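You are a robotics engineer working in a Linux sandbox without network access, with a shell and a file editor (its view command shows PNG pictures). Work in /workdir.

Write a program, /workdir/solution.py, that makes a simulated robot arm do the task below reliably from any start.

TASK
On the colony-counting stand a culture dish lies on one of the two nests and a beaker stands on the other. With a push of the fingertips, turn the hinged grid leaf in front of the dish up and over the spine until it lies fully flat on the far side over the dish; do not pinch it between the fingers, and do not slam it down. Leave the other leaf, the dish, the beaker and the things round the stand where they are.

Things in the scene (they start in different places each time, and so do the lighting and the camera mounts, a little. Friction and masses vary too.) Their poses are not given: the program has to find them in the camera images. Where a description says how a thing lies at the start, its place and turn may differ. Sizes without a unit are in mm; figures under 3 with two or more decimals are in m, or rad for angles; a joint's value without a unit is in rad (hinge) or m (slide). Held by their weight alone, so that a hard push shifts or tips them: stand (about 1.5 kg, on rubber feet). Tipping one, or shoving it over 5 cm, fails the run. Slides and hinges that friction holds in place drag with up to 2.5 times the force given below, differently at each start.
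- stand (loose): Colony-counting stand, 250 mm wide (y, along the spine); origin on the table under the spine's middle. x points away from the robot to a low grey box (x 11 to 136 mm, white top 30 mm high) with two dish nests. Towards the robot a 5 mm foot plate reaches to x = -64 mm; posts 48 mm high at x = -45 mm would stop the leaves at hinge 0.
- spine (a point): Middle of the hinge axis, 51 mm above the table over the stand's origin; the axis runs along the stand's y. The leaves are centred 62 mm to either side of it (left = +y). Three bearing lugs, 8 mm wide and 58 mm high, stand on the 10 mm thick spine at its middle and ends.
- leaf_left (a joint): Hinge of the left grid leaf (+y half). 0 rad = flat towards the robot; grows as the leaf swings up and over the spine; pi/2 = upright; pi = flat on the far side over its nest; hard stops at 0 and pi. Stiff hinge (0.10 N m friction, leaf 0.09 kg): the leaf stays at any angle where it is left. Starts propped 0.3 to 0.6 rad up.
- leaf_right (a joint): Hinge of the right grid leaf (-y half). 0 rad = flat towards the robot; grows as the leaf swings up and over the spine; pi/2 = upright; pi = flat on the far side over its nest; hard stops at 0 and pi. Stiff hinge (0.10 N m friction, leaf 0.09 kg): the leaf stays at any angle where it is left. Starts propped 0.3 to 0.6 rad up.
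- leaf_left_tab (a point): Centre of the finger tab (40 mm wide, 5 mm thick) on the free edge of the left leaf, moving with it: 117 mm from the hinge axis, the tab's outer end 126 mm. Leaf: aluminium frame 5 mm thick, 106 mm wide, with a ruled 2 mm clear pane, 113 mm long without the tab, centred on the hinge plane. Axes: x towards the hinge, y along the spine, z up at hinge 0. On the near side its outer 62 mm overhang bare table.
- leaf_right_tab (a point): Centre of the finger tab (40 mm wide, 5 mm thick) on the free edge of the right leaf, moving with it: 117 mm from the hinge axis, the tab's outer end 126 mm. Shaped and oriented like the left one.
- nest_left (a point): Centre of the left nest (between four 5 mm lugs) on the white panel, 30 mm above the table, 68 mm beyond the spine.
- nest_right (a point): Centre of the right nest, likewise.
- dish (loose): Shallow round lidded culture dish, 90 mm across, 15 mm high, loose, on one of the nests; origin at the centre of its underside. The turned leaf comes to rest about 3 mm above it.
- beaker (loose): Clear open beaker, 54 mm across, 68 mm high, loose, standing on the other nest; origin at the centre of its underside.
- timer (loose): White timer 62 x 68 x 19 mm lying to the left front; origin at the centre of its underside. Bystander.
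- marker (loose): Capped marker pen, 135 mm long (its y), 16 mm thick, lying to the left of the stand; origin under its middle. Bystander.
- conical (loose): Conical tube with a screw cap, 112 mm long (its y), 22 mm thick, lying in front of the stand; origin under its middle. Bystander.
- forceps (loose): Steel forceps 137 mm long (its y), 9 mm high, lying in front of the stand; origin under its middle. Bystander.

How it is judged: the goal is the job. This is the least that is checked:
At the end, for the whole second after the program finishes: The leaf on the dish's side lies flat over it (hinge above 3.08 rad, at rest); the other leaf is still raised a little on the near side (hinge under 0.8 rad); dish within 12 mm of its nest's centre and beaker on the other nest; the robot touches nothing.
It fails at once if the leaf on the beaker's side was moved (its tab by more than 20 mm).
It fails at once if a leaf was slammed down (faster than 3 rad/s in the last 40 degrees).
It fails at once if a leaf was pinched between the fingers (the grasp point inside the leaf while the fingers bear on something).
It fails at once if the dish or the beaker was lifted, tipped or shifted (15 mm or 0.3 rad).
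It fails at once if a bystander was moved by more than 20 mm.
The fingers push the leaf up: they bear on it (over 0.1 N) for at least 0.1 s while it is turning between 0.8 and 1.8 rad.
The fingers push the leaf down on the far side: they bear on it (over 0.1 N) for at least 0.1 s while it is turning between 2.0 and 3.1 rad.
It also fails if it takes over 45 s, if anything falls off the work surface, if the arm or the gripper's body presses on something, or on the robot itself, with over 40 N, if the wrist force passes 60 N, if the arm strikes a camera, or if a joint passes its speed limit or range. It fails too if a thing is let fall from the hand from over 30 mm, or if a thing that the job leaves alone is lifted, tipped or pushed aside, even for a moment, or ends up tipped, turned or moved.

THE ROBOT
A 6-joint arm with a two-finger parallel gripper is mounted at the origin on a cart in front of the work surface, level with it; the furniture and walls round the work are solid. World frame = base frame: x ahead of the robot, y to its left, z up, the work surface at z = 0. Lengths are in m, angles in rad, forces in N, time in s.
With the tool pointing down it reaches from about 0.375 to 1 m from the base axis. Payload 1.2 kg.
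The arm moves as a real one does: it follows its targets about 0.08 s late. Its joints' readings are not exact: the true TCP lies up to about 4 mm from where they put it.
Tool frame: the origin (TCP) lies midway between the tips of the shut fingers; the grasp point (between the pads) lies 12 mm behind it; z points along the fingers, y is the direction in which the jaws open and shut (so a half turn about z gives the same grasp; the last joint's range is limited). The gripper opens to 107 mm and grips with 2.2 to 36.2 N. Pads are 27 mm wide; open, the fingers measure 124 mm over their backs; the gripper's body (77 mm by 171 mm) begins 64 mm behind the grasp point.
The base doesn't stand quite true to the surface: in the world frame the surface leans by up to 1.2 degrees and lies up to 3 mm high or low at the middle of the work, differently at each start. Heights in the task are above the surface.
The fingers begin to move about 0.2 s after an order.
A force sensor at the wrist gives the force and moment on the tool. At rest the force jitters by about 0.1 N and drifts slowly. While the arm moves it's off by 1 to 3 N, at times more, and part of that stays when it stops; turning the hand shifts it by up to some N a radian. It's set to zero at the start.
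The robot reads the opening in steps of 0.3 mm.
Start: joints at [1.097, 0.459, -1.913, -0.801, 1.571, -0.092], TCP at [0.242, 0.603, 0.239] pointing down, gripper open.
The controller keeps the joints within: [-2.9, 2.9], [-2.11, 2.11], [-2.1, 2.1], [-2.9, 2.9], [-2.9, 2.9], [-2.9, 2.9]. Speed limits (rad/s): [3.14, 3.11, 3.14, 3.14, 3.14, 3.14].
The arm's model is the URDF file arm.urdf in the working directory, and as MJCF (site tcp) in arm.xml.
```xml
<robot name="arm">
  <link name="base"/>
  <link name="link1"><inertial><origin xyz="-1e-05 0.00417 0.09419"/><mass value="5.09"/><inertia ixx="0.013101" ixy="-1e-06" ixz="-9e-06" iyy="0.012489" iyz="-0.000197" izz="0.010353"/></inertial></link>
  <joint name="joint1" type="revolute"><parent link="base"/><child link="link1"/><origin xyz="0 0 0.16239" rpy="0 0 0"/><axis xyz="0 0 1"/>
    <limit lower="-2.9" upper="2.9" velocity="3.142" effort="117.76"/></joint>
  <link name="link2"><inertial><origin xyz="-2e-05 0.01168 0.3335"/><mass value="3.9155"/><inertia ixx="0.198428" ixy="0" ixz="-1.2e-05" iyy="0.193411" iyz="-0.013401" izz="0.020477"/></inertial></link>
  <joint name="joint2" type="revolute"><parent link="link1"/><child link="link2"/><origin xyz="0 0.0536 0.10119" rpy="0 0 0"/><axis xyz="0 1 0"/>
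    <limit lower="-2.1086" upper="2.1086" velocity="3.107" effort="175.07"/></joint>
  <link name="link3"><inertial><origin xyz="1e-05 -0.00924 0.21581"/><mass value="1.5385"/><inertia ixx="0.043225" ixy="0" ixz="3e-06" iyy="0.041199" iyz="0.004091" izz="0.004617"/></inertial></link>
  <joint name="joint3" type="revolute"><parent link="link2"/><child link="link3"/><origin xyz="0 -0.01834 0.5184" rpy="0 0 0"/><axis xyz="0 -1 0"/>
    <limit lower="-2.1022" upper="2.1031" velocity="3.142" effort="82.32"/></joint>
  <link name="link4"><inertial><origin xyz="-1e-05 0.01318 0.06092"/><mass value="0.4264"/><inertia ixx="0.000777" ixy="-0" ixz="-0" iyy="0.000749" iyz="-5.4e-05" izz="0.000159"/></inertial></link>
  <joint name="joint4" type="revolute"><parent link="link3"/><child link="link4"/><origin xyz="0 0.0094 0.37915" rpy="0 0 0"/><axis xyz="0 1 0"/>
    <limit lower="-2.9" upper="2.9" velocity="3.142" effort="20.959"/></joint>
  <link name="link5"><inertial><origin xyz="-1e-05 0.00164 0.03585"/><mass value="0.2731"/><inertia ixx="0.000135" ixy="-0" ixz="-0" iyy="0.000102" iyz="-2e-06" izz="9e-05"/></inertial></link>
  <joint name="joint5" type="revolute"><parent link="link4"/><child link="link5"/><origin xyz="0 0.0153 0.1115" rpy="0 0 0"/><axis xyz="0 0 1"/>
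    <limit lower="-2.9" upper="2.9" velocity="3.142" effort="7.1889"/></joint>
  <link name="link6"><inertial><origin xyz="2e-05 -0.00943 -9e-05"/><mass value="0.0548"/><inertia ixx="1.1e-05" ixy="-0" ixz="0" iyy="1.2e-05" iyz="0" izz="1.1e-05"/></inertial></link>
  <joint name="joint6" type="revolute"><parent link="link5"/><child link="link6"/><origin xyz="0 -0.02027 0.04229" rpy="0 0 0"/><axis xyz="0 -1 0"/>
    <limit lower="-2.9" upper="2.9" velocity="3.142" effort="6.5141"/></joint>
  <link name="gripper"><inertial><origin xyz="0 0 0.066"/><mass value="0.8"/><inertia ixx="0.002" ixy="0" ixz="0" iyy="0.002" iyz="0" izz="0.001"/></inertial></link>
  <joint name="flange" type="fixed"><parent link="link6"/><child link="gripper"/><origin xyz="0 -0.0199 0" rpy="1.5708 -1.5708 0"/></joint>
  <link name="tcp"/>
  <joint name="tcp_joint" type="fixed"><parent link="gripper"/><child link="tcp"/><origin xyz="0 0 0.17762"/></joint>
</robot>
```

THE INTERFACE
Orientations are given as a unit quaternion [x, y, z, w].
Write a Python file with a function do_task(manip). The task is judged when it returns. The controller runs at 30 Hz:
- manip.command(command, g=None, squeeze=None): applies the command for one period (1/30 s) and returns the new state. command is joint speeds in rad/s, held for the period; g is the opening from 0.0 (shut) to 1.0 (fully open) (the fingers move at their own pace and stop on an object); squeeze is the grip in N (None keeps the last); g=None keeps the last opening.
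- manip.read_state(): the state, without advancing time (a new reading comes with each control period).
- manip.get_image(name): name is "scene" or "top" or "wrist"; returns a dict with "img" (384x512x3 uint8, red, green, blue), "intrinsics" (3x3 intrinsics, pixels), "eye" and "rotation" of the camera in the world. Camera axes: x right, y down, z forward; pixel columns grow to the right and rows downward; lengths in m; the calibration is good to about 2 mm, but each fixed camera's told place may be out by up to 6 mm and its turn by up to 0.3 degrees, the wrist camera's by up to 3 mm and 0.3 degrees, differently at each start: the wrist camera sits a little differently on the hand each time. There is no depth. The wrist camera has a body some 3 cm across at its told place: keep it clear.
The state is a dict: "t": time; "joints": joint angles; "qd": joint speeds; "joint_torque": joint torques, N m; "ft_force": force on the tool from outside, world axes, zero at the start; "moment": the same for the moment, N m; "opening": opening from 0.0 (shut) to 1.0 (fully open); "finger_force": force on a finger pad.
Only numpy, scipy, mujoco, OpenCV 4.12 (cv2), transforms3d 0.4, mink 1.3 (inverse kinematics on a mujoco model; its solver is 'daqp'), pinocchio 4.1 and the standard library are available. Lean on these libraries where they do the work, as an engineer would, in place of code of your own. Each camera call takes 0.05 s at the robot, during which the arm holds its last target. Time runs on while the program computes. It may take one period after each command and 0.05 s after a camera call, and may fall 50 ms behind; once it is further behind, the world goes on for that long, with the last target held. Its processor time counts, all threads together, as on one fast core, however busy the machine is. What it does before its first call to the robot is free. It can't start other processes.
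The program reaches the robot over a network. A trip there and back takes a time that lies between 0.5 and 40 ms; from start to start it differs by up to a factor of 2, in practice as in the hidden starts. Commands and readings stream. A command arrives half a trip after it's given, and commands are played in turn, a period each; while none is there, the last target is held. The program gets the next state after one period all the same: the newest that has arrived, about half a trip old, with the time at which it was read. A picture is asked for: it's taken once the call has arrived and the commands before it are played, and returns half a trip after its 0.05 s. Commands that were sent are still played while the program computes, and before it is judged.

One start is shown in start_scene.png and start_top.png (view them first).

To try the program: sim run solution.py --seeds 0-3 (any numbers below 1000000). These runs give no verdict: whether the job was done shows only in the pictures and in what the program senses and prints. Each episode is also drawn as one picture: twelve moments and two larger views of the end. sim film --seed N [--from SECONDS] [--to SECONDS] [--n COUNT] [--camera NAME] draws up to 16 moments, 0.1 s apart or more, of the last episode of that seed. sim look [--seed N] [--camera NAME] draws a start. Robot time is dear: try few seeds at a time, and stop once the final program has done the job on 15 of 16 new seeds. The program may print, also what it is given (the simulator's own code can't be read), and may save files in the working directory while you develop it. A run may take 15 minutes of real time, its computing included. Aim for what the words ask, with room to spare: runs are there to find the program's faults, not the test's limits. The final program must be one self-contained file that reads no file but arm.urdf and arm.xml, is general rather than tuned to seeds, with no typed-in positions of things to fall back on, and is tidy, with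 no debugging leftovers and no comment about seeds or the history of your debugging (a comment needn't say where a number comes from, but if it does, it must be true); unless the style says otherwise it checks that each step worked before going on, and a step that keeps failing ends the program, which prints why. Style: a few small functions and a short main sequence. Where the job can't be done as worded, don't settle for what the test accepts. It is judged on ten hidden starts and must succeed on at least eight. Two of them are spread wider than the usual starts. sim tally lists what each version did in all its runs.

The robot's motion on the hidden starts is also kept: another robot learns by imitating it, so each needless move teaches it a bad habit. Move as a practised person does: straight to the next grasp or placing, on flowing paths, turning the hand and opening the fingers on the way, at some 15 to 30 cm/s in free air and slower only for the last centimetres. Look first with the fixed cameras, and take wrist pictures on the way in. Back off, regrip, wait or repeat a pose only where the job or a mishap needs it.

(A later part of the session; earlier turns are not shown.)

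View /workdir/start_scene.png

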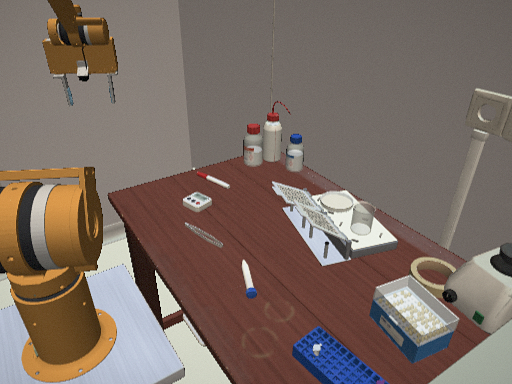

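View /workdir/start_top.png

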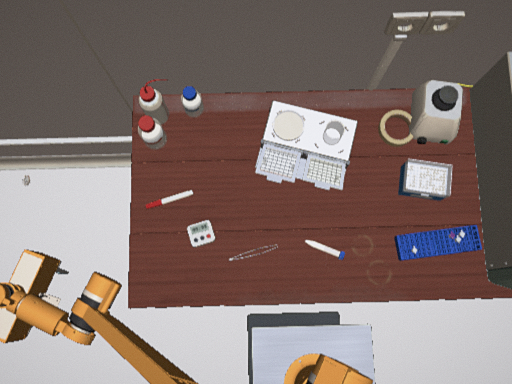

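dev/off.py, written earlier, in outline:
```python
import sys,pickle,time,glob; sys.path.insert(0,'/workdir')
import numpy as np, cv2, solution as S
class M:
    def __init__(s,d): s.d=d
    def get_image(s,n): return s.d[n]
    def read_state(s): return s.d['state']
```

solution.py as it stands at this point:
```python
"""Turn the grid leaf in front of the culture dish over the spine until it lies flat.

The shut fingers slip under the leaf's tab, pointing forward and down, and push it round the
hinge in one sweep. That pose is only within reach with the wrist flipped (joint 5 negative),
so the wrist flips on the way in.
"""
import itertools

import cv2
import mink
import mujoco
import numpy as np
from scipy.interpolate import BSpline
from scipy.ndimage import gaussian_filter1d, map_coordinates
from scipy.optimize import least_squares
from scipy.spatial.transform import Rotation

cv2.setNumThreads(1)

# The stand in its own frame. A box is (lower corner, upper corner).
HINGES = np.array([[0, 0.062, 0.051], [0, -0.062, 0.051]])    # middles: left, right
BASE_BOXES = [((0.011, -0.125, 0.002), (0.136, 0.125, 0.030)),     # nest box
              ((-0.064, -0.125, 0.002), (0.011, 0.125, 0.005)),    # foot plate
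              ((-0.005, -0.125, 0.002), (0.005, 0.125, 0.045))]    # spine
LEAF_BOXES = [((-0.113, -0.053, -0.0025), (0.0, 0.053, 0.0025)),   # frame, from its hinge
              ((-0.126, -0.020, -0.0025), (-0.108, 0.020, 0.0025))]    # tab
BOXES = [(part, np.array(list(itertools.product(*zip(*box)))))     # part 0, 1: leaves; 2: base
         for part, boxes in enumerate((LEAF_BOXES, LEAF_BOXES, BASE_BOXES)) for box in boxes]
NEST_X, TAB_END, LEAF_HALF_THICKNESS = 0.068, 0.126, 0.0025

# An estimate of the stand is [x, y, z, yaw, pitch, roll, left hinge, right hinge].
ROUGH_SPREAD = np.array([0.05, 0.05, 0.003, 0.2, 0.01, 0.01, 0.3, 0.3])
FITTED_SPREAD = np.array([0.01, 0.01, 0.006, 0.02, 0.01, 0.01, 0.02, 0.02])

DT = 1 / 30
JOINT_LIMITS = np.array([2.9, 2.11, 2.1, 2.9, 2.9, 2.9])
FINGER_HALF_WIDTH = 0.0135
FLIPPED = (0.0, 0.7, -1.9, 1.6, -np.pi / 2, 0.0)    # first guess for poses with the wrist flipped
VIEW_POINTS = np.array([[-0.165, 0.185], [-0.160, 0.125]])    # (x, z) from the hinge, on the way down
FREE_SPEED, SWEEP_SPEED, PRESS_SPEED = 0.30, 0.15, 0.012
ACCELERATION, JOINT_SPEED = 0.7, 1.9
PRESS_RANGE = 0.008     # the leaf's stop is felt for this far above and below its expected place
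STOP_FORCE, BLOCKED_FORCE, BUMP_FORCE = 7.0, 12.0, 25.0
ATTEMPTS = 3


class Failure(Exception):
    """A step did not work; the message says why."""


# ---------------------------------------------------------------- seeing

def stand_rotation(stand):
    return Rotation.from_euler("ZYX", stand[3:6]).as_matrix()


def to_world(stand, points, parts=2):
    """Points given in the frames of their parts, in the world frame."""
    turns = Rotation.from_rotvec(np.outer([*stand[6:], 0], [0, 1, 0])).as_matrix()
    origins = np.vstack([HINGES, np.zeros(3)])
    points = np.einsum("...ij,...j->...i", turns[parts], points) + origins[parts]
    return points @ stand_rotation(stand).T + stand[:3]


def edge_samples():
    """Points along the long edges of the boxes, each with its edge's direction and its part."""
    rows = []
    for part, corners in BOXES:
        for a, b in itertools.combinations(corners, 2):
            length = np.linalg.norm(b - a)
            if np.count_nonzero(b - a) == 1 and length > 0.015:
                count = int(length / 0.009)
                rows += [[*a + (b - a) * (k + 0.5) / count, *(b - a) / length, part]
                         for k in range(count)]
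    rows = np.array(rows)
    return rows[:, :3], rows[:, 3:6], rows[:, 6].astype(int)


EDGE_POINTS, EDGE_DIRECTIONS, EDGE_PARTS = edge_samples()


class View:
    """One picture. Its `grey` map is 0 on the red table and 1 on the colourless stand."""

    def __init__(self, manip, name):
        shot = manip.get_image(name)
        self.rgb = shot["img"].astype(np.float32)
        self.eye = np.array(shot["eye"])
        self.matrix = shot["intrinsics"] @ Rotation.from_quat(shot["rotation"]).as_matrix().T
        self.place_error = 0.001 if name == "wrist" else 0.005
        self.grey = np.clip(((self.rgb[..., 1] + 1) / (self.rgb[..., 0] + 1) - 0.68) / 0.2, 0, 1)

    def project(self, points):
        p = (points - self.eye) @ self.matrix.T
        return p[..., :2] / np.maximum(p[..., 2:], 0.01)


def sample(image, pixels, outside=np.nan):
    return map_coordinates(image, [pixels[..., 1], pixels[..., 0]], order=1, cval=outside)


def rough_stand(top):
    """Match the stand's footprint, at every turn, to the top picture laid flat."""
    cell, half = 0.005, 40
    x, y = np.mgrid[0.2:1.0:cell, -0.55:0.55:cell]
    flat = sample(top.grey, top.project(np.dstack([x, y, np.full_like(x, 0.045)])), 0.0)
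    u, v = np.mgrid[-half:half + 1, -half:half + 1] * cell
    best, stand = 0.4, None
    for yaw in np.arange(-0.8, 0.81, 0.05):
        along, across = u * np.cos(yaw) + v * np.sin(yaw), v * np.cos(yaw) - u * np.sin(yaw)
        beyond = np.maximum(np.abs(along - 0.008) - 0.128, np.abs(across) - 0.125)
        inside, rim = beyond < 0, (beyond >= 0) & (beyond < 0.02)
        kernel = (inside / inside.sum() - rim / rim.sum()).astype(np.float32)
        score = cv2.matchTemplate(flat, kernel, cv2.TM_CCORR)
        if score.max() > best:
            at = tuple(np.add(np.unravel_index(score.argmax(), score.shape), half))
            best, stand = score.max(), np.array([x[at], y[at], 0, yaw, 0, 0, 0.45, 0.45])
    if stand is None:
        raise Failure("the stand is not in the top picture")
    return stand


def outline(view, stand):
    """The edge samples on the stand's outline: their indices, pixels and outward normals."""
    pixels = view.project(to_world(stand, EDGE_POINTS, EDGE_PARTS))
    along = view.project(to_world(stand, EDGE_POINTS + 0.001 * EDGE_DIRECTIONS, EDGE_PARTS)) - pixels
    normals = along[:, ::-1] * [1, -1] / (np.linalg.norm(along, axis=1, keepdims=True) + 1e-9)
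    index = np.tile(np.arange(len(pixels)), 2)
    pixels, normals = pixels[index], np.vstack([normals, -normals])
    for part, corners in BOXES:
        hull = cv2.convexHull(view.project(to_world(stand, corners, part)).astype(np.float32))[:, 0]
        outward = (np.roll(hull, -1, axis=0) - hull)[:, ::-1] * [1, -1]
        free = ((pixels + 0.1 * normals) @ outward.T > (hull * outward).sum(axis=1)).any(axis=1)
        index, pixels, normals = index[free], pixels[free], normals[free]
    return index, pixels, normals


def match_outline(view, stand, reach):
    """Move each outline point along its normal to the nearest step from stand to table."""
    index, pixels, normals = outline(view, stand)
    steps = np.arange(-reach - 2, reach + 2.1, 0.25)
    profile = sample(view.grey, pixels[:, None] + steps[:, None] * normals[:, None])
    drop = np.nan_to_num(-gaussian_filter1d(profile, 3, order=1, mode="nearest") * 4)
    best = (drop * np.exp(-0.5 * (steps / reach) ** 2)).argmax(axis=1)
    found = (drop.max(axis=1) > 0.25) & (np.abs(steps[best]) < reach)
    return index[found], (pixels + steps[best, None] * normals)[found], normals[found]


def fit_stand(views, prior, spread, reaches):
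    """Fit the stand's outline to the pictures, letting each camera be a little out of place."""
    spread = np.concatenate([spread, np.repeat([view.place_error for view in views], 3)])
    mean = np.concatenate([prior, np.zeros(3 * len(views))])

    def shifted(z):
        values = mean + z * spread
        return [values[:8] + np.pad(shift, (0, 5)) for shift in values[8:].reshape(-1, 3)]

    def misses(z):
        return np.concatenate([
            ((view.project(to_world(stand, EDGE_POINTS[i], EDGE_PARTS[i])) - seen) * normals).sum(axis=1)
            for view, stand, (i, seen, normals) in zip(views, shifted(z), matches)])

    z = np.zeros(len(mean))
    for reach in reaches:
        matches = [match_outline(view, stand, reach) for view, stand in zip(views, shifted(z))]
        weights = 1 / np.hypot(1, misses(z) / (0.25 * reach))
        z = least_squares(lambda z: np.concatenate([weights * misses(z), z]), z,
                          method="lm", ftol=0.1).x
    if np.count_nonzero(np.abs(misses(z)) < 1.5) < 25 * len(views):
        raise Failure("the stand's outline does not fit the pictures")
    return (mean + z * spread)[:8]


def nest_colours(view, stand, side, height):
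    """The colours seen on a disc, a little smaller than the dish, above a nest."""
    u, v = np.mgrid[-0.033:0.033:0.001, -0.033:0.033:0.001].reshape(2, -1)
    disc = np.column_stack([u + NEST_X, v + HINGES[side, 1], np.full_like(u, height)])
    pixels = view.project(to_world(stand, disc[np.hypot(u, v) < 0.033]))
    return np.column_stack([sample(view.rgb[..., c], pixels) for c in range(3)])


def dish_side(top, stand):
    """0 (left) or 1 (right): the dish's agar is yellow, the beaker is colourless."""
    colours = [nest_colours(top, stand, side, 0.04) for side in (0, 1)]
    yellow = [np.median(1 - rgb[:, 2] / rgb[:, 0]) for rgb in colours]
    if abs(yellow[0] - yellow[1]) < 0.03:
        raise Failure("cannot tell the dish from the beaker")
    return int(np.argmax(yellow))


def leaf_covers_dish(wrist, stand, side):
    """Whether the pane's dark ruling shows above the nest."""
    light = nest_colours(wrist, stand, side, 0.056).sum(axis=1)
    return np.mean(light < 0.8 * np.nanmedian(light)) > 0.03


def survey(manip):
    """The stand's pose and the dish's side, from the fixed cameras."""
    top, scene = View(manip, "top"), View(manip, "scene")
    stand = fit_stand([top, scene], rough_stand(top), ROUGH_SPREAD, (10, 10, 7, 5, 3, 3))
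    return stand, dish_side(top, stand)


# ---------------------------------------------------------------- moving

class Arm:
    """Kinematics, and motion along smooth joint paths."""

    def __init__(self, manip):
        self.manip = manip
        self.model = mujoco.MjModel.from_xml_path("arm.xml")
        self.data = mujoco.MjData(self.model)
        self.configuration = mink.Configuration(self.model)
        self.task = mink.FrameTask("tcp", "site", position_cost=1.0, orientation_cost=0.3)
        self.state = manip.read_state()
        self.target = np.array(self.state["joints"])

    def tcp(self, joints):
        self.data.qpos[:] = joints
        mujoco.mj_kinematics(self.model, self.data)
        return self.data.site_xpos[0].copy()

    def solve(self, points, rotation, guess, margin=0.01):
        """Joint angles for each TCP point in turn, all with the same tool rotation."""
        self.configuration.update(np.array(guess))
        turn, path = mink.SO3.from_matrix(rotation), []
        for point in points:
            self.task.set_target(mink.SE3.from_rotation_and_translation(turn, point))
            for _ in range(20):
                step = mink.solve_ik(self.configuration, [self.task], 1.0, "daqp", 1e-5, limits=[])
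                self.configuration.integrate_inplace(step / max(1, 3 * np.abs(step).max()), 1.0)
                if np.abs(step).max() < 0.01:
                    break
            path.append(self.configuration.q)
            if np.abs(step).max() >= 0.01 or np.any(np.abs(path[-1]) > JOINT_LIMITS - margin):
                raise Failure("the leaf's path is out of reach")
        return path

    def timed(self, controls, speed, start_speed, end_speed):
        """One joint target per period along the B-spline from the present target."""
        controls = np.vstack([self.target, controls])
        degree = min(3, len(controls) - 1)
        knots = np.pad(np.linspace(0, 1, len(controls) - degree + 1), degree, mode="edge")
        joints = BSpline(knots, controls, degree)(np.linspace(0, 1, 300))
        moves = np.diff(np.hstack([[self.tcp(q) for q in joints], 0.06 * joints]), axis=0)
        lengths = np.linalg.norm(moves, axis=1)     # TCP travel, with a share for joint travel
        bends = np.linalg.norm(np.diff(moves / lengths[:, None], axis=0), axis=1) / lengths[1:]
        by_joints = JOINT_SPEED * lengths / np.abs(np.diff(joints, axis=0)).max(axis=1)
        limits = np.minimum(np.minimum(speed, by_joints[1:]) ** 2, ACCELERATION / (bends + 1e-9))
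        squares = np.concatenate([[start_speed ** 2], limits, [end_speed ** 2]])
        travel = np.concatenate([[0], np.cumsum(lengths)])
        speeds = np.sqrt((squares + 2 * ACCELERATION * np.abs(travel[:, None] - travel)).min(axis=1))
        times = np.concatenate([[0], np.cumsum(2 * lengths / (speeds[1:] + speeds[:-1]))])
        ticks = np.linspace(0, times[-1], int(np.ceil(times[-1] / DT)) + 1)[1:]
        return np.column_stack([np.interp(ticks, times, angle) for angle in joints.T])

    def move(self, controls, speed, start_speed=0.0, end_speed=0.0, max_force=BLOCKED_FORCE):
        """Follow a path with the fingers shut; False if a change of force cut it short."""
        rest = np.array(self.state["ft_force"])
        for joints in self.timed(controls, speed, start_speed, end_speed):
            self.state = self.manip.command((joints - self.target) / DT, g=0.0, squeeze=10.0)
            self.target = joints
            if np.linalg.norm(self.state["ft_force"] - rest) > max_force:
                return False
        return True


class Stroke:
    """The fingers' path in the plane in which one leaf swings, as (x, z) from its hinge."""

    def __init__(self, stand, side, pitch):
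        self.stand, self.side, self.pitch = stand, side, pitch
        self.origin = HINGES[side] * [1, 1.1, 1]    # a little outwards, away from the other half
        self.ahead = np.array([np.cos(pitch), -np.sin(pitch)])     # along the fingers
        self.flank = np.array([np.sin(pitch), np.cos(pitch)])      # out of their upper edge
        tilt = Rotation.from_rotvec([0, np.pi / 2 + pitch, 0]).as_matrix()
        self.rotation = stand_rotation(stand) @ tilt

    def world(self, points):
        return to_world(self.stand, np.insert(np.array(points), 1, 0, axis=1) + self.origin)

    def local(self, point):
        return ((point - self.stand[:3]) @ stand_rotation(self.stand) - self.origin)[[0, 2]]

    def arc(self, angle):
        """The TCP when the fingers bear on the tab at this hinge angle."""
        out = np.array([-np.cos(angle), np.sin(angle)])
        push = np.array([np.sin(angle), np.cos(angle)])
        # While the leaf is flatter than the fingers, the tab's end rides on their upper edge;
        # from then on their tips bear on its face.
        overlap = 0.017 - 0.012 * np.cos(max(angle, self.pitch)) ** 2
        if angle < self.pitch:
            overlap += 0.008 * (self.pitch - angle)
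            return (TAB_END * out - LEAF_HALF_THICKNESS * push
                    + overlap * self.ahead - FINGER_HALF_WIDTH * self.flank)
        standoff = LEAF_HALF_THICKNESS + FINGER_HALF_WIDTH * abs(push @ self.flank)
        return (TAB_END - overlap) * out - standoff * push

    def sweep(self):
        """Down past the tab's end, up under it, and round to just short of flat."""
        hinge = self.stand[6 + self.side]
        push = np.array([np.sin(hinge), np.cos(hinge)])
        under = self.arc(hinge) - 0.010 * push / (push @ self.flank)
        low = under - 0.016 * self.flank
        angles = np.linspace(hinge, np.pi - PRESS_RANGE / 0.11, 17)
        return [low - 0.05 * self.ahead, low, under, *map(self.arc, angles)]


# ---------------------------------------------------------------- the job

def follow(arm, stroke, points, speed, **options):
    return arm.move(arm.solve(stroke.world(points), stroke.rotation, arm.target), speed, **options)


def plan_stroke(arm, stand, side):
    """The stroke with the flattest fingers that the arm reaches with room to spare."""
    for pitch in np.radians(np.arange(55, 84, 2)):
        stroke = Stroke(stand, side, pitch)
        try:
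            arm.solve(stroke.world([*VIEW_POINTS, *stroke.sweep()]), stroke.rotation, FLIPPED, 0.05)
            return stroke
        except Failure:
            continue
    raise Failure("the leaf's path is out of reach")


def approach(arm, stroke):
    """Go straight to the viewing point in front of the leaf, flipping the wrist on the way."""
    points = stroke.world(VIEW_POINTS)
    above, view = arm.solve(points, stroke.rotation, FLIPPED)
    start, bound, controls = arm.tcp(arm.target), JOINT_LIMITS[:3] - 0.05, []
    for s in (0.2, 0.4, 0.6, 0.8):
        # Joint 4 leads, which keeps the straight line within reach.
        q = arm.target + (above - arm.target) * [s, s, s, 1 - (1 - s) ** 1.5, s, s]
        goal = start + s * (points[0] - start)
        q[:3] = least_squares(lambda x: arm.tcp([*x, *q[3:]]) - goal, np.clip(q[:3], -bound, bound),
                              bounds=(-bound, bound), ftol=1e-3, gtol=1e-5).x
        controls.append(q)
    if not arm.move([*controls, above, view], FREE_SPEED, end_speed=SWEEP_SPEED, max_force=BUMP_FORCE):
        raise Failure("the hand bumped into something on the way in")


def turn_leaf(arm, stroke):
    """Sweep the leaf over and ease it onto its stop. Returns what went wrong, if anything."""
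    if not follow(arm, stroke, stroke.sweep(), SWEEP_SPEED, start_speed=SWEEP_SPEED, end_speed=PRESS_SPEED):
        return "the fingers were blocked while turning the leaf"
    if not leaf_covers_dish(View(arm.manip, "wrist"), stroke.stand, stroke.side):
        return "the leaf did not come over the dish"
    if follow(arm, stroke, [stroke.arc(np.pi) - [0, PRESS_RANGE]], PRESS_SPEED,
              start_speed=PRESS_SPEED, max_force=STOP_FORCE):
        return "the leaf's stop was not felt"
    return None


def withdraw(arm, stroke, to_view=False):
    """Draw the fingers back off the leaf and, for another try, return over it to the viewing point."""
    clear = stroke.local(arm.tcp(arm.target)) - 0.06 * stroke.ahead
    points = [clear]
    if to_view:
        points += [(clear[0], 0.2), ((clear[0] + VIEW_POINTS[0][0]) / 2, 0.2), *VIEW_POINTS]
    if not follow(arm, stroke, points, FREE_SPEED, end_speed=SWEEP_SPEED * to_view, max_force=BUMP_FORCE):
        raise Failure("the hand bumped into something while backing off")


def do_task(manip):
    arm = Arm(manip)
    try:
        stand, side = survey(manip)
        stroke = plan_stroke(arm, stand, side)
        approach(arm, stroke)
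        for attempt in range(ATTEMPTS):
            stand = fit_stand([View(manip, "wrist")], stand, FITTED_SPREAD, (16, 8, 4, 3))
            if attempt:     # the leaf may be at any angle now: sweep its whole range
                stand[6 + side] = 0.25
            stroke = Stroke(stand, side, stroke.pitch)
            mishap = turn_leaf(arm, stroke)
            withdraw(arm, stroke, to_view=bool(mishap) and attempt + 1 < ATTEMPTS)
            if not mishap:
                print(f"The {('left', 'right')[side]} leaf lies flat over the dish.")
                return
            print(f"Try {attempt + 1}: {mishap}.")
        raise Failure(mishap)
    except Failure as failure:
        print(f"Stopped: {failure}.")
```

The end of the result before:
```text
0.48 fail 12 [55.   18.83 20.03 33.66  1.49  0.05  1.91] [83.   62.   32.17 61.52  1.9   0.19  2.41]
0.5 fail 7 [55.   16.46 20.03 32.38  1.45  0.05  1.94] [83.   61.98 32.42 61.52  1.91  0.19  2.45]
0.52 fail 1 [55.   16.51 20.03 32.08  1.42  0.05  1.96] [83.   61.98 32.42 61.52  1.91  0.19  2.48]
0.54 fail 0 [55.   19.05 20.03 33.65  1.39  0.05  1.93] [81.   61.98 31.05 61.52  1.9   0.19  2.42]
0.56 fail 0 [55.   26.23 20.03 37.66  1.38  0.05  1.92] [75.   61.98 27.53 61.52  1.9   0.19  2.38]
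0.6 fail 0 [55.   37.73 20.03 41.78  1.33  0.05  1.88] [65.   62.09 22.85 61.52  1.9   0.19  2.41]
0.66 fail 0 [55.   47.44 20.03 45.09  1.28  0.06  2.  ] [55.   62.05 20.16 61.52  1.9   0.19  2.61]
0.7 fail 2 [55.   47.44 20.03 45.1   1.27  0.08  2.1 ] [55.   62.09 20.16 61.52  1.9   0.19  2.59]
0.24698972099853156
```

```bash
cd /workdir; cat > dev/summ.py <<'E'
import sys; sys.path.insert(0,'/workdir'); sys.path.insert(0,'/workdir/dev')
from off import *
tiles=[]
for n in range(int(sys.argv[1]),int(sys.argv[2])+1):
    r=pickle.load(open(f'dev/rec_{n}.pkl','rb'))
    m=M({n:im for n,k,im in r['shots'][:3]}|{'state':r['s0']})
    a=S.Arm(m); st,side=S.survey(m); sk=S.plan_stroke(a,st,side); v=S.View(m,'wrist'); st2=S.fit_stand([v],st,S.FITTED_SPREAD,(16,8,4,3))
    sk=S.Stroke(st2,side,sk.pitch); top=S.View(m,'top')
    yel=[np.median(1-c[:,2]/c[:,0]) for c in (S.nest_colours(top,st,s,.04) for s in (0,1))]
    k1,k2=r['shots'][2][1],r['shots'][3][1]
    F=np.array([s['ft_force'] for c,s in r['log']]); Q=np.array([s['joints'] for c,s in r['log']]); P=np.array([sk.local(a.tcp(q)) for q in Q]); T=np.array([s['t'] for c,s in r['log']])
    w=S.View(M({'wrist':r['shots'][3][2]}),'wrist'); l=S.nest_colours(w,st2,side,.056).sum(1)
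    dF=F[k2:]-F[k2-1]
    print(n,'side',side,st2[[0,1,3,6,7]].round(2),'d(mm)',((st2-st)[:3]*1e3).round(1),'dh',(st2-st)[6+side].round(3),'pitch',round(np.degrees(sk.pitch)),'yel',np.round(yel,2),'grid %.2f'%np.mean(l<.8*np.nanmedian(l)),
      'Fapp %.1f Fsw %.1f Fstop %.1f'%(np.linalg.norm(F[:k1],axis=1).max(),np.linalg.norm(F[k1:k2]-F[k1-1],axis=1).max(),dF[:,2].max()),'stop dz %.1f'%((P[k2:,1].min()-sk.arc(np.pi)[1])*1e3),'q4 %.2f'%Q[:,3].max(),'hold %.2f'%(T[k1]-T[k1-1]))
    im=[x[2]['img'][...,::-1] for x in r['shots']]
    tiles.append(np.hstack([cv2.resize(draw(v,st2,k=2),(384,288),interpolation=cv2.INTER_AREA),cv2.resize(im[3],(384,288)),cv2.resize(im[-1][120:320,190:440],(360,288),interpolation=cv2.INTER_CUBIC)]))
if len(tiles)%2: tiles.append(tiles[0]*0)
cv2.imwrite('dev/a.png',np.vstack([np.hstack(tiles[i:i+2]) for i in range(0,len(tiles),2)]))
E
cat solution.py dev/wrap.py > dev/run.py; for s in 1 3 8 9 11 13; do sim run dev/run.py --seeds $s; done;  OMP_NUM_THREADS=1 python3 dev/summ.py 1 6
```

View /workdir/dev/a.png

```text
seed 1: ran (10.01 s, 0.05 s of it while the program computed)
  peaks (forces smoothed over 0.04 s; joint_speed as a share of its limit): {'wrist_N': 8.02, 'joint_speed': 0.5}
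  printed:
    The right leaf lies flat over the dish.
    rec 1
seed 1 drawn, picture: /workdir/pics/film_4_1.png
1 run
seed 3: ran (10.04 s)
  peaks (forces smoothed over 0.04 s; joint_speed as a share of its limit): {'wrist_N': 8.66, 'joint_speed': 0.46}
  printed:
    The right leaf lies flat over the dish.
    rec 2
seed 3 drawn, picture: /workdir/pics/film_5_3.png
1 run
seed 8: ran (9.33 s, 0.09 s of it while the program computed)
  peaks (forces smoothed over 0.04 s; joint_speed as a share of its limit): {'wrist_N': 8.29, 'joint_speed': 0.6}
  printed:
    The left leaf lies flat over the dish.
    rec 3
seed 8 drawn, picture: /workdir/pics/film_6_8.png
1 run
seed 9: ran (9.01 s)
  peaks (forces smoothed over 0.04 s; joint_speed as a share of its limit): {'wrist_N': 8.83, 'joint_speed': 0.58}
  printed:
    The left leaf lies flat over the dish.
    rec 4
seed 9 drawn, picture: /workdir/pics/film_7_9.png
1 run
seed 11: ran (9.04 s)
  peaks (forces smoothed over 0.04 s; joint_speed as a share of its limit): {'wrist_N': 9.32, 'joint_speed': 0.6}
  printed:
    The left leaf lies flat over the dish.
    rec 5
seed 11 drawn, picture: /workdir/pics/film_8_11.png
1 run
seed 13: ran (9.02 s)
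  peaks (forces smoothed over 0.04 s; joint_speed as a share of its limit): {'wrist_N': 8.23, 'joint_speed': 0.54}
  printed:
    The right leaf lies flat over the dish.
    rec 6
seed 13 drawn, picture: /workdir/pics/film_9_13.png
1 run
1 side 1 [0.57 0.01 0.28 0.55 0.41] d(mm) [ 2.2 -2.8  3.4] dh -0.003 pitch 55 yel [0.11 0.16] grid 0.20 Fapp 9.6 Fsw 4.0 Fstop 9.0 stop dz -1.0 q4 1.97 hold 0.08
2 side 1 [ 0.59 -0.06  0.05  0.48  0.52] d(mm) [0.8 4.6 2.3] dh 0.0 pitch 57 yel [0.04 0.13] grid 0.27 Fapp 4.2 Fsw 4.3 Fstop 9.1 stop dz -1.6 q4 1.97 hold 0.09
3 side 0 [0.56 0.17 0.19 0.37 0.55] d(mm) [-1.   8.1  2.7] dh -0.003 pitch 61 yel [0.12 0.08] grid 0.27 Fapp 6.7 Fsw 3.1 Fstop 8.4 stop dz -2.1 q4 2.08 hold 0.10
4 side 0 [0.63 0.06 0.18 0.56 0.61] d(mm) [-3.2  1.5  0.6] dh -0.004 pitch 55 yel [ 0.1 -0. ] grid 0.25 Fapp 5.2 Fsw 5.0 Fstop 9.0 stop dz -0.3 q4 1.98 hold 0.10
5 side 0 [ 0.55  0.08 -0.27  0.39  0.35] d(mm) [8.7 5.  2.6] dh 0.008 pitch 55 yel [0.14 0.05] grid 0.24 Fapp 6.1 Fsw 6.1 Fstop 9.2 stop dz -0.9 q4 1.92 hold 0.10
6 side 1 [ 0.6   0.14 -0.14  0.44  0.56] d(mm) [-5.7  2.8  1.5] dh 0.003 pitch 57 yel [0.01 0.1 ] grid 0.26 Fapp 5.4 Fsw 4.3 Fstop 8.1 stop dz -1.1 q4 1.98 hold 0.08
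```

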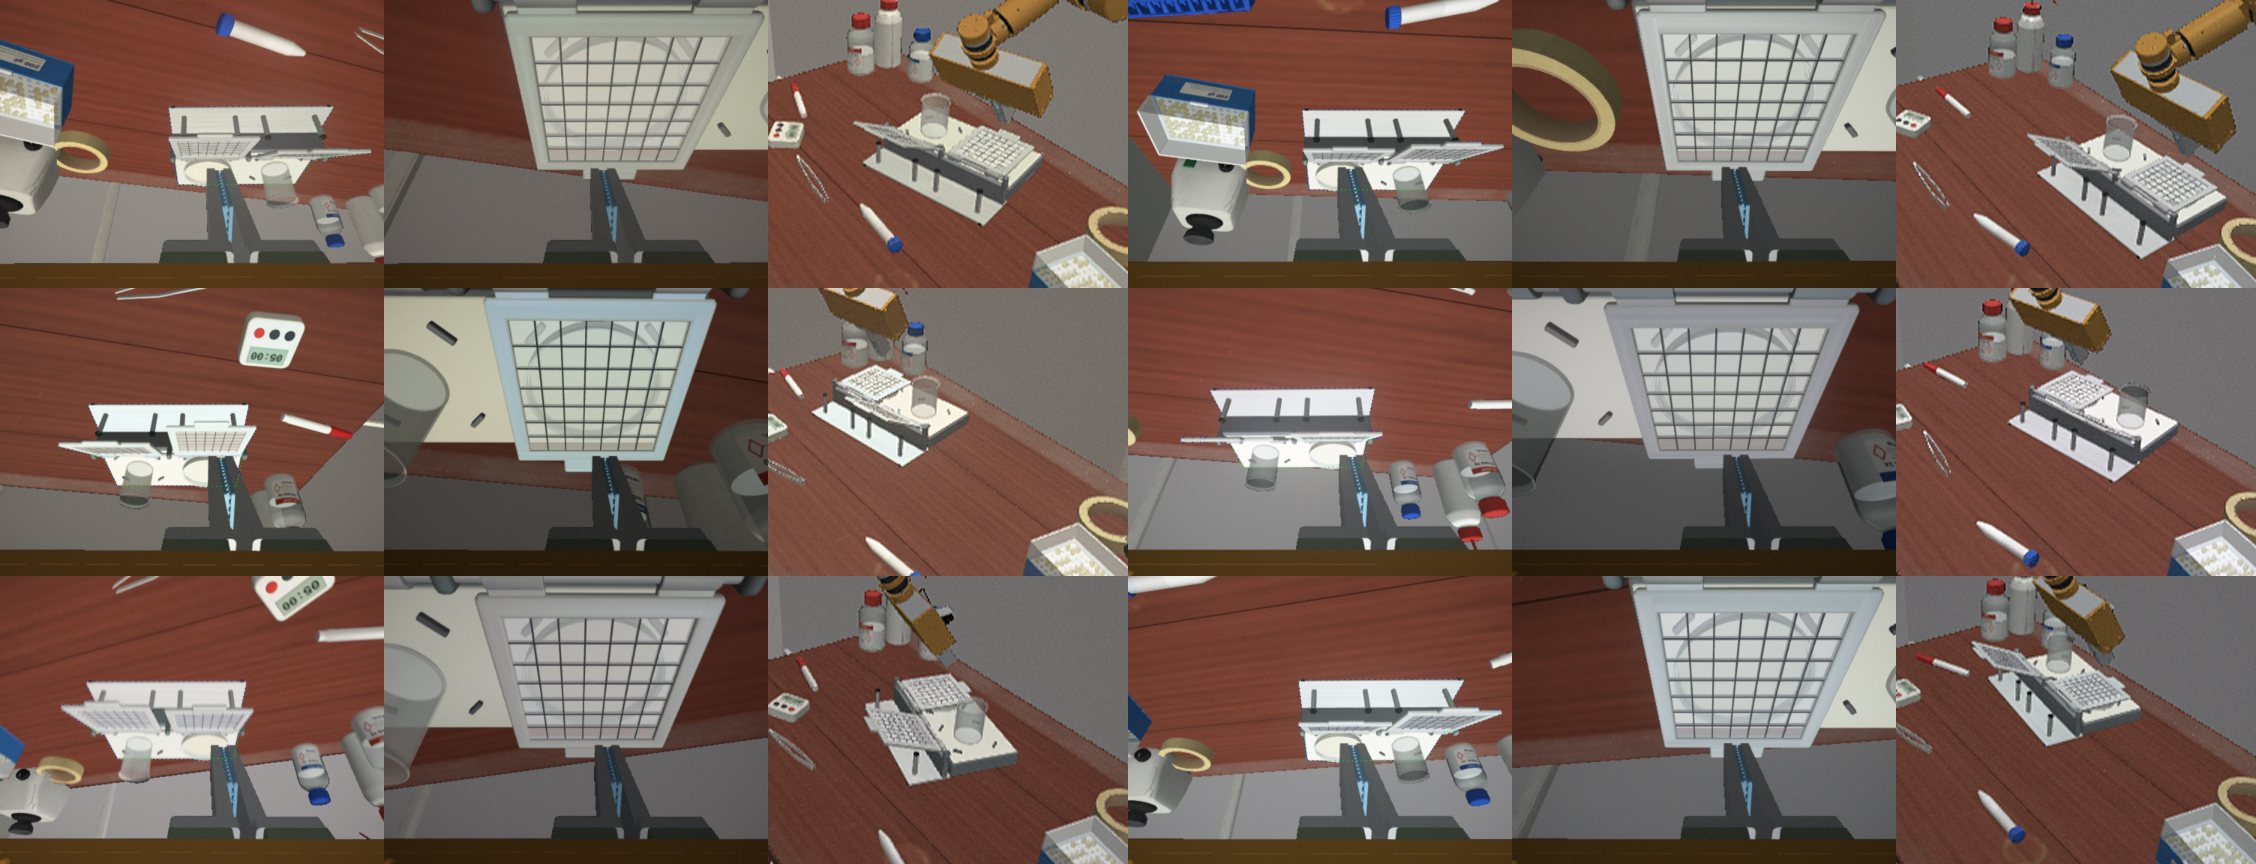

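```bash
cd /workdir; cat > dev/cue.py <<'E'
import sys; sys.path.insert(0,'/workdir'); sys.path.insert(0,'/workdir/dev')
from off import *
import os
for n in range(len(glob.glob('dev/rec_*'))):
    r=pickle.load(open(f'dev/rec_{n}.pkl','rb'))
    m=M({n:im for n,k,im in r['shots'][:3]}|{'state':r['s0']})
    st,side=S.survey(m); vs=[S.View(m,'top'),S.View(m,'scene')]; w=S.View(m,'wrist')
    cs=[S.nest_colours(vs[0],st,s,.04) for s in (side,1-side)]
    print(n,'spread',np.round([c.sum(1).std()/c.sum(1).mean() for c in cs],3),'yel',np.round([np.median(1-c[:,2]/c[:,0]) for c in cs],3),'table g/r',[np.median((lambda p:S.sample(v.rgb[...,1],p)/S.sample(v.rgb[...,0],p))(v.project(S.to_world(st,np.c_[np.full(30,-.16),np.linspace(-.15,.15,30),np.zeros(30)])))).round(2) for v in vs+[w]],end=' ')
    e=[]
    for dl,dr in((-.25,-.25),(.25,.25),(-.25,.25),(.25,-.25)):
        p=S.rough_stand(vs[0]); p[6:]=st[6:]+[dl,dr]
        e.append(np.abs(S.fit_stand(vs,p,S.ROUGH_SPREAD,(10,10,7,5,3,3))-st)[6:].max())
    s2=S.fit_stand([w],st,S.FITTED_SPREAD,(16,8,4,3)); rng=np.random.default_rng(0); f=[]
    for _ in range(8):
        p=s2.copy(); p[:3]+=rng.choice([-1,1],3)*[.011,.011,.006]
        f.append(np.abs(S.fit_stand([w],p,S.FITTED_SPREAD,(16,8,4,3))-s2)[:3].max())
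    print('hinge err',np.round(e,2),'wrist err mm %.1f'%(max(f)*1e3))
E
OMP_NUM_THREADS=1 python3 dev/cue.py
```

```text
0 spread [0.006 0.114] yel [0.143 0.048] table g/r [np.float32(0.57), np.float32(0.62), np.float32(0.54)] hinge err [0.   0.25 0.35 0.  ] wrist err mm 0.5
1 spread [0.005 0.157] yel [0.161 0.108] table g/r [np.float32(0.59), np.float32(0.58), np.float32(nan)] hinge err [0. 0. 0. 0.] wrist err mm 0.6
2 spread [0.008 0.133] yel [0.128 0.045] table g/r [np.float32(0.57), np.float32(0.6), np.float32(nan)] hinge err [0. 0. 0. 0.] wrist err mm 0.5
3 spread [0.004 0.15 ] yel [0.116 0.076] table g/r [np.float32(0.6), np.float32(0.64), np.float32(0.56)] hinge err [0. 0. 0. 0.] wrist err mm 2.8
4 spread [0.006 0.138] yel [ 0.097 -0.005] table g/r [np.float32(0.58), np.float32(0.59), np.float32(0.54)] hinge err [0. 0. 0. 0.] wrist err mm 0.4
5 spread [0.006 0.141] yel [0.139 0.054] table g/r [np.float32(0.58), np.float32(0.58), np.float32(0.52)] hinge err [0. 0. 0. 0.] wrist err mm 2.9
6 spread [0.006 0.121] yel [0.1   0.014] table g/r [np.float32(0.6), np.float32(0.59), np.float32(nan)] hinge err [0.   0.26 0.34 0.26] wrist err mm 0.5
```

```bash
cd /workdir; python3 - <<'E'
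s=open('solution.py').read()
a=s.index('def nest_colours'); b=s.index('# ---------------------------------------------------------------- moving')
s=s[:a]+'''def scan_hinges(views, stand):
    """Set each hinge to the angle at which most of the outline is seen."""
    def agreement(side, angle):
        stand[6 + side] = angle
        return sum(len(match_outline(view, stand, 3)[0]) / len(outline(view, stand)[0]) for view in views)

    stand = stand.copy()
    for side in (0, 1):
        stand[6 + side] = max(np.arange(0.2, 0.76, 0.05), key=lambda angle: agreement(side, angle))
    return stand


def nest_brightness(view, stand, side, height):
    """The brightness seen on a disc above a nest, wider than the beaker, narrower than the dish."""
    u, v = np.mgrid[-0.033:0.033:0.001, -0.033:0.033:0.001].reshape(2, -1)
    disc = np.column_stack([u + NEST_X, v + HINGES[side, 1], np.full_like(u, height)])
    return sample(view.brightness, view.project(to_world(stand, disc[np.hypot(u, v) < 0.033])))


def dish_side(top, stand):
    """0 (left) or 1 (right): the dish looks even from above, the beaker shows its darker wall."""
    unevenness = [variation(nest_brightness(top, stand, side, 0.04)) for side in (0, 1)]
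    if not max(unevenness) > 1.5 * min(unevenness):
        raise Failure("cannot tell the dish from the beaker")
    return int(np.argmin(unevenness))


def leaf_covers_dish(wrist, stand, side):
    """Whether the pane's dark ruling shows above the nest."""
    light = nest_brightness(wrist, stand, side, 0.056)
    return np.mean(light < 0.8 * np.nanmedian(light)) > 0.08


def survey(manip):
    """The stand's pose and the dish's side, from the fixed cameras."""
    views = top, _ = View(manip, "top"), View(manip, "scene")
    stand = fit_stand(views, rough_stand(top), ROUGH_SPREAD, (10, 7, 5))
    stand = fit_stand(views, scan_hinges(views, stand), ROUGH_SPREAD, (6, 4, 3))
    return stand, dish_side(top, stand)


'''+s[b:]
s=s.replace("from scipy.spatial.transform import Rotation\n","from scipy.spatial.transform import Rotation\nfrom scipy.stats import variation\n")
s=s.replace('''        self.rgb = shot["img"].astype(np.float32)
''','''        rgb = shot["img"].astype(np.float32) + 1
        self.brightness = cv2.cvtColor(rgb, cv2.COLOR_RGB2GRAY)
        self.grey = np.clip((rgb[..., 1] / rgb[..., 0] - 0.68) / 0.2, 0, 1)
''').replace('''        self.grey = np.clip(((self.rgb[..., 1] + 1) / (self.rgb[..., 0] + 1) - 0.68) / 0.2, 0, 1)
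''','')
open('solution.py','w').write(s)
o=open('dev/off.py').read()
o=o.replace("class M:","_i=S.View.__init__\ndef _j(s,m,n): _i(s,m,n); s.rgb=m.get_image(n)['img']\nS.View.__init__=_j\nclass M:")
open('dev/off.py','w').write(o)
o=open('dev/summ.py').read()
o=o.replace("[np.median(1-c[:,2]/c[:,0]) for c in (S.nest_colours(top,st,s,.04) for s in (0,1))]","[S.variation(S.nest_brightness(top,st,s,.04)) for s in (0,1)]").replace("S.nest_colours(w,st2,side,.056).sum(1)","S.nest_brightness(w,st2,side,.056)")
open('dev/summ.py','w').write(o)
E
cat > dev/cue.py <<'E'
import sys; sys.path.insert(0,'/workdir'); sys.path.insert(0,'/workdir/dev')
from off import *
for n in range(len(glob.glob('dev/rec_*'))):
    r=pickle.load(open(f'dev/rec_{n}.pkl','rb'))
    m=M({n:im for n,k,im in r['shots'][:3]}|{'state':r['s0']})
    t=time.time(); st,side=S.survey(m); t=time.time()-t; vs=[S.View(m,'top'),S.View(m,'scene')]
    e=[]
    for dl,dr in ((-.25,-.25),(.25,.25),(-.25,.25),(.25,-.25)):
        p=S.rough_stand(vs[0]); p[6:]=st[6:]+[dl,dr]
        p=S.fit_stand(vs,p,S.ROUGH_SPREAD,(10,7,5)); p=S.fit_stand(vs,S.scan_hinges(vs,p),S.ROUGH_SPREAD,(6,4,3))
        e.append(np.abs(p-st)[6:].max())
    print(n,side,st,round(t,2),np.round(e,2))
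E
OMP_NUM_THREADS=1 python3 dev/cue.py
# fault injection: first try believes the leaf is much higher, so the fingers pass over it
sed 's/^            stroke = Stroke(stand, side, stroke.pitch)/            if not attempt: stand[6 + side] = 1.3\n&/' solution.py > dev/fault.py; cat dev/wrap.py >> dev/fault.py; sim run dev/fault.py --seeds 12;  OMP_NUM_THREADS=1 python3 dev/summ.py 7 7; cp $(ls -t pics/film* | head -1) dev/b.png
```

View /workdir/dev/b.png

```text
0 1 [ 0.5859  0.0833  0.0019 -0.2935  0.0061  0.0169  0.3252  0.5308] 0.41 [0. 0. 0. 0.]
1 1 [ 0.5708  0.0111 -0.0039  0.2701  0.0119  0.0089  0.5488  0.4044] 0.37 [0. 0. 0. 0.]
2 1 [ 0.5907 -0.0665 -0.0017  0.053  -0.0181  0.0021  0.4862  0.5277] 0.25 [0. 0. 0. 0.]
3 0 [ 0.5624  0.1666  0.0001  0.1733  0.0039 -0.0001  0.3721  0.5619] 0.35 [0. 0. 0. 0.]
4 0 [ 0.6303  0.0633 -0.0006  0.1652  0.007   0.0003  0.5639  0.6112] 0.38 [0. 0. 0. 0.]
5 0 [ 0.5457  0.0771 -0.0031 -0.2795  0.0016 -0.0024  0.3814  0.3371] 0.36 [0. 0. 0. 0.]
6 1 [ 0.6105  0.1353  0.0009 -0.144   0.0071  0.0093  0.4423  0.5505] 0.34 [0. 0. 0. 0.]
seed 12: ran (14.78 s, 0.15 s of it while the program computed)
  peaks (forces smoothed over 0.04 s; joint_speed as a share of its limit): {'wrist_N': 8.06, 'joint_speed': 0.47}
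  printed:
    Try 1: the leaf did not come over the dish.
    The right leaf lies flat over the dish.
    rec 7
seed 12 drawn, picture: /workdir/pics/film_10_12.png
1 run
7 side 1 [ 0.63 -0.   -0.19  0.39  0.43] d(mm) [-1.2  0.8  7.3] dh 0.001 pitch 61 yel [0.15 0.01] grid 0.07 Fapp 4.8 Fsw 2.9 Fstop 9.7 stop dz -19.9 q4 2.24 hold 0.10
```

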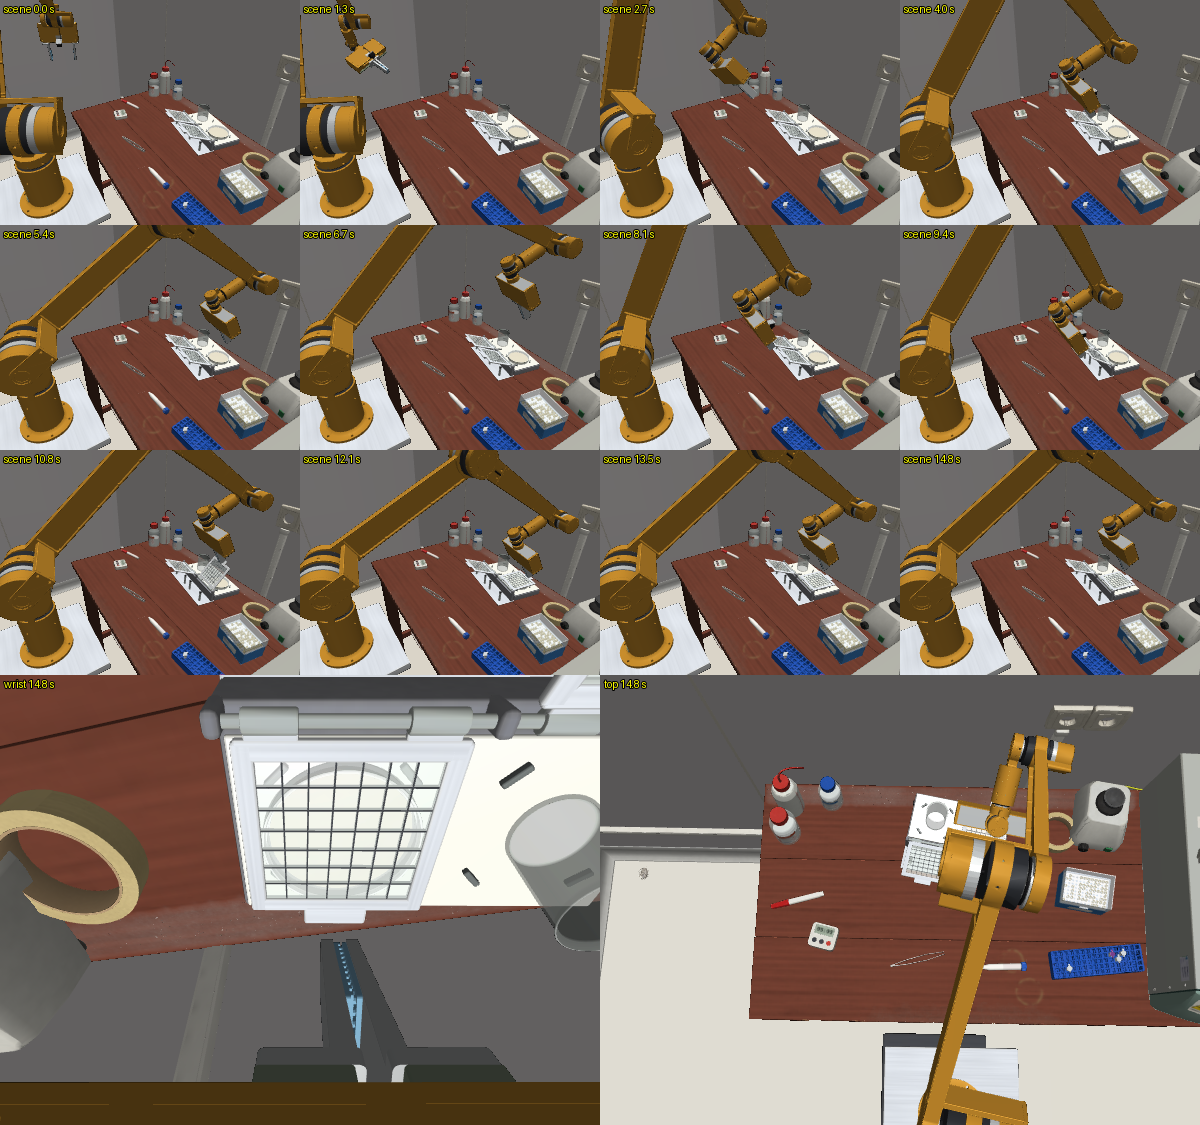

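```bash
cd /workdir; cat > dev/cue.py <<'E'
import sys; sys.path.insert(0,'/workdir'); sys.path.insert(0,'/workdir/dev')
from off import *
for n in range(len(glob.glob('dev/rec_*'))):
    r=pickle.load(open(f'dev/rec_{n}.pkl','rb'))
    m=M({n:im for n,k,im in r['shots'][:3]}|{'state':r['s0']})
    st,side=S.survey(m); st=S.fit_stand([S.View(m,'wrist')],st,S.FITTED_SPREAD,(16,8,4,3))
    w=S.View(M({'wrist':r['shots'][3][2]}),'wrist'); o=[]
    for rad in (.033,.025,.02):
        u,v=np.mgrid[-rad:rad:.001,-rad:rad:.001].reshape(2,-1); k=np.hypot(u,v)<rad
        l=S.sample(w.brightness,w.project(S.to_world(st,np.c_[u+.068,v+S.HINGES[side,1],0*u+.056][k]))); o.append(np.mean(l<.8*np.nanmedian(l)))
    print(n,np.round(o,3))
a=S.Arm(m); sk=S.Stroke(st,side,np.radians(61)); P=np.array([sk.local(a.tcp(s['joints'])) for c,s in r['log'][-60:]]); print('stop dz',P[:,1].min()-sk.arc(np.pi)[1])
m=M(pickle.load(open('dev/start_0.pkl','rb'))); t,s=S.View(m,'top'),S.View(m,'scene')
x=S.least_squares(lambda p:np.r_[t.project(p)-[416,31],s.project(p)-[490,102]],[.9,-.2,.4]); print('socket',x.x,x.fun)
E
OMP_NUM_THREADS=1 python3 dev/cue.py
```

```text
0 [0.245 0.233 0.254]
1 [0.212 0.217 0.245]
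2 [0.274 0.272 0.292]
3 [0.271 0.266 0.283]
4 [0.242 0.278 0.288]
5 [0.239 0.281 0.312]
6 [0.263 0.271 0.294]
7 [0.073 0.013 0.   ]
stop dz -0.001695804644208064
socket [ 0.8248 -0.2157  0.3453] [-0.8448  0.7347  0.846  -0.3528]
```

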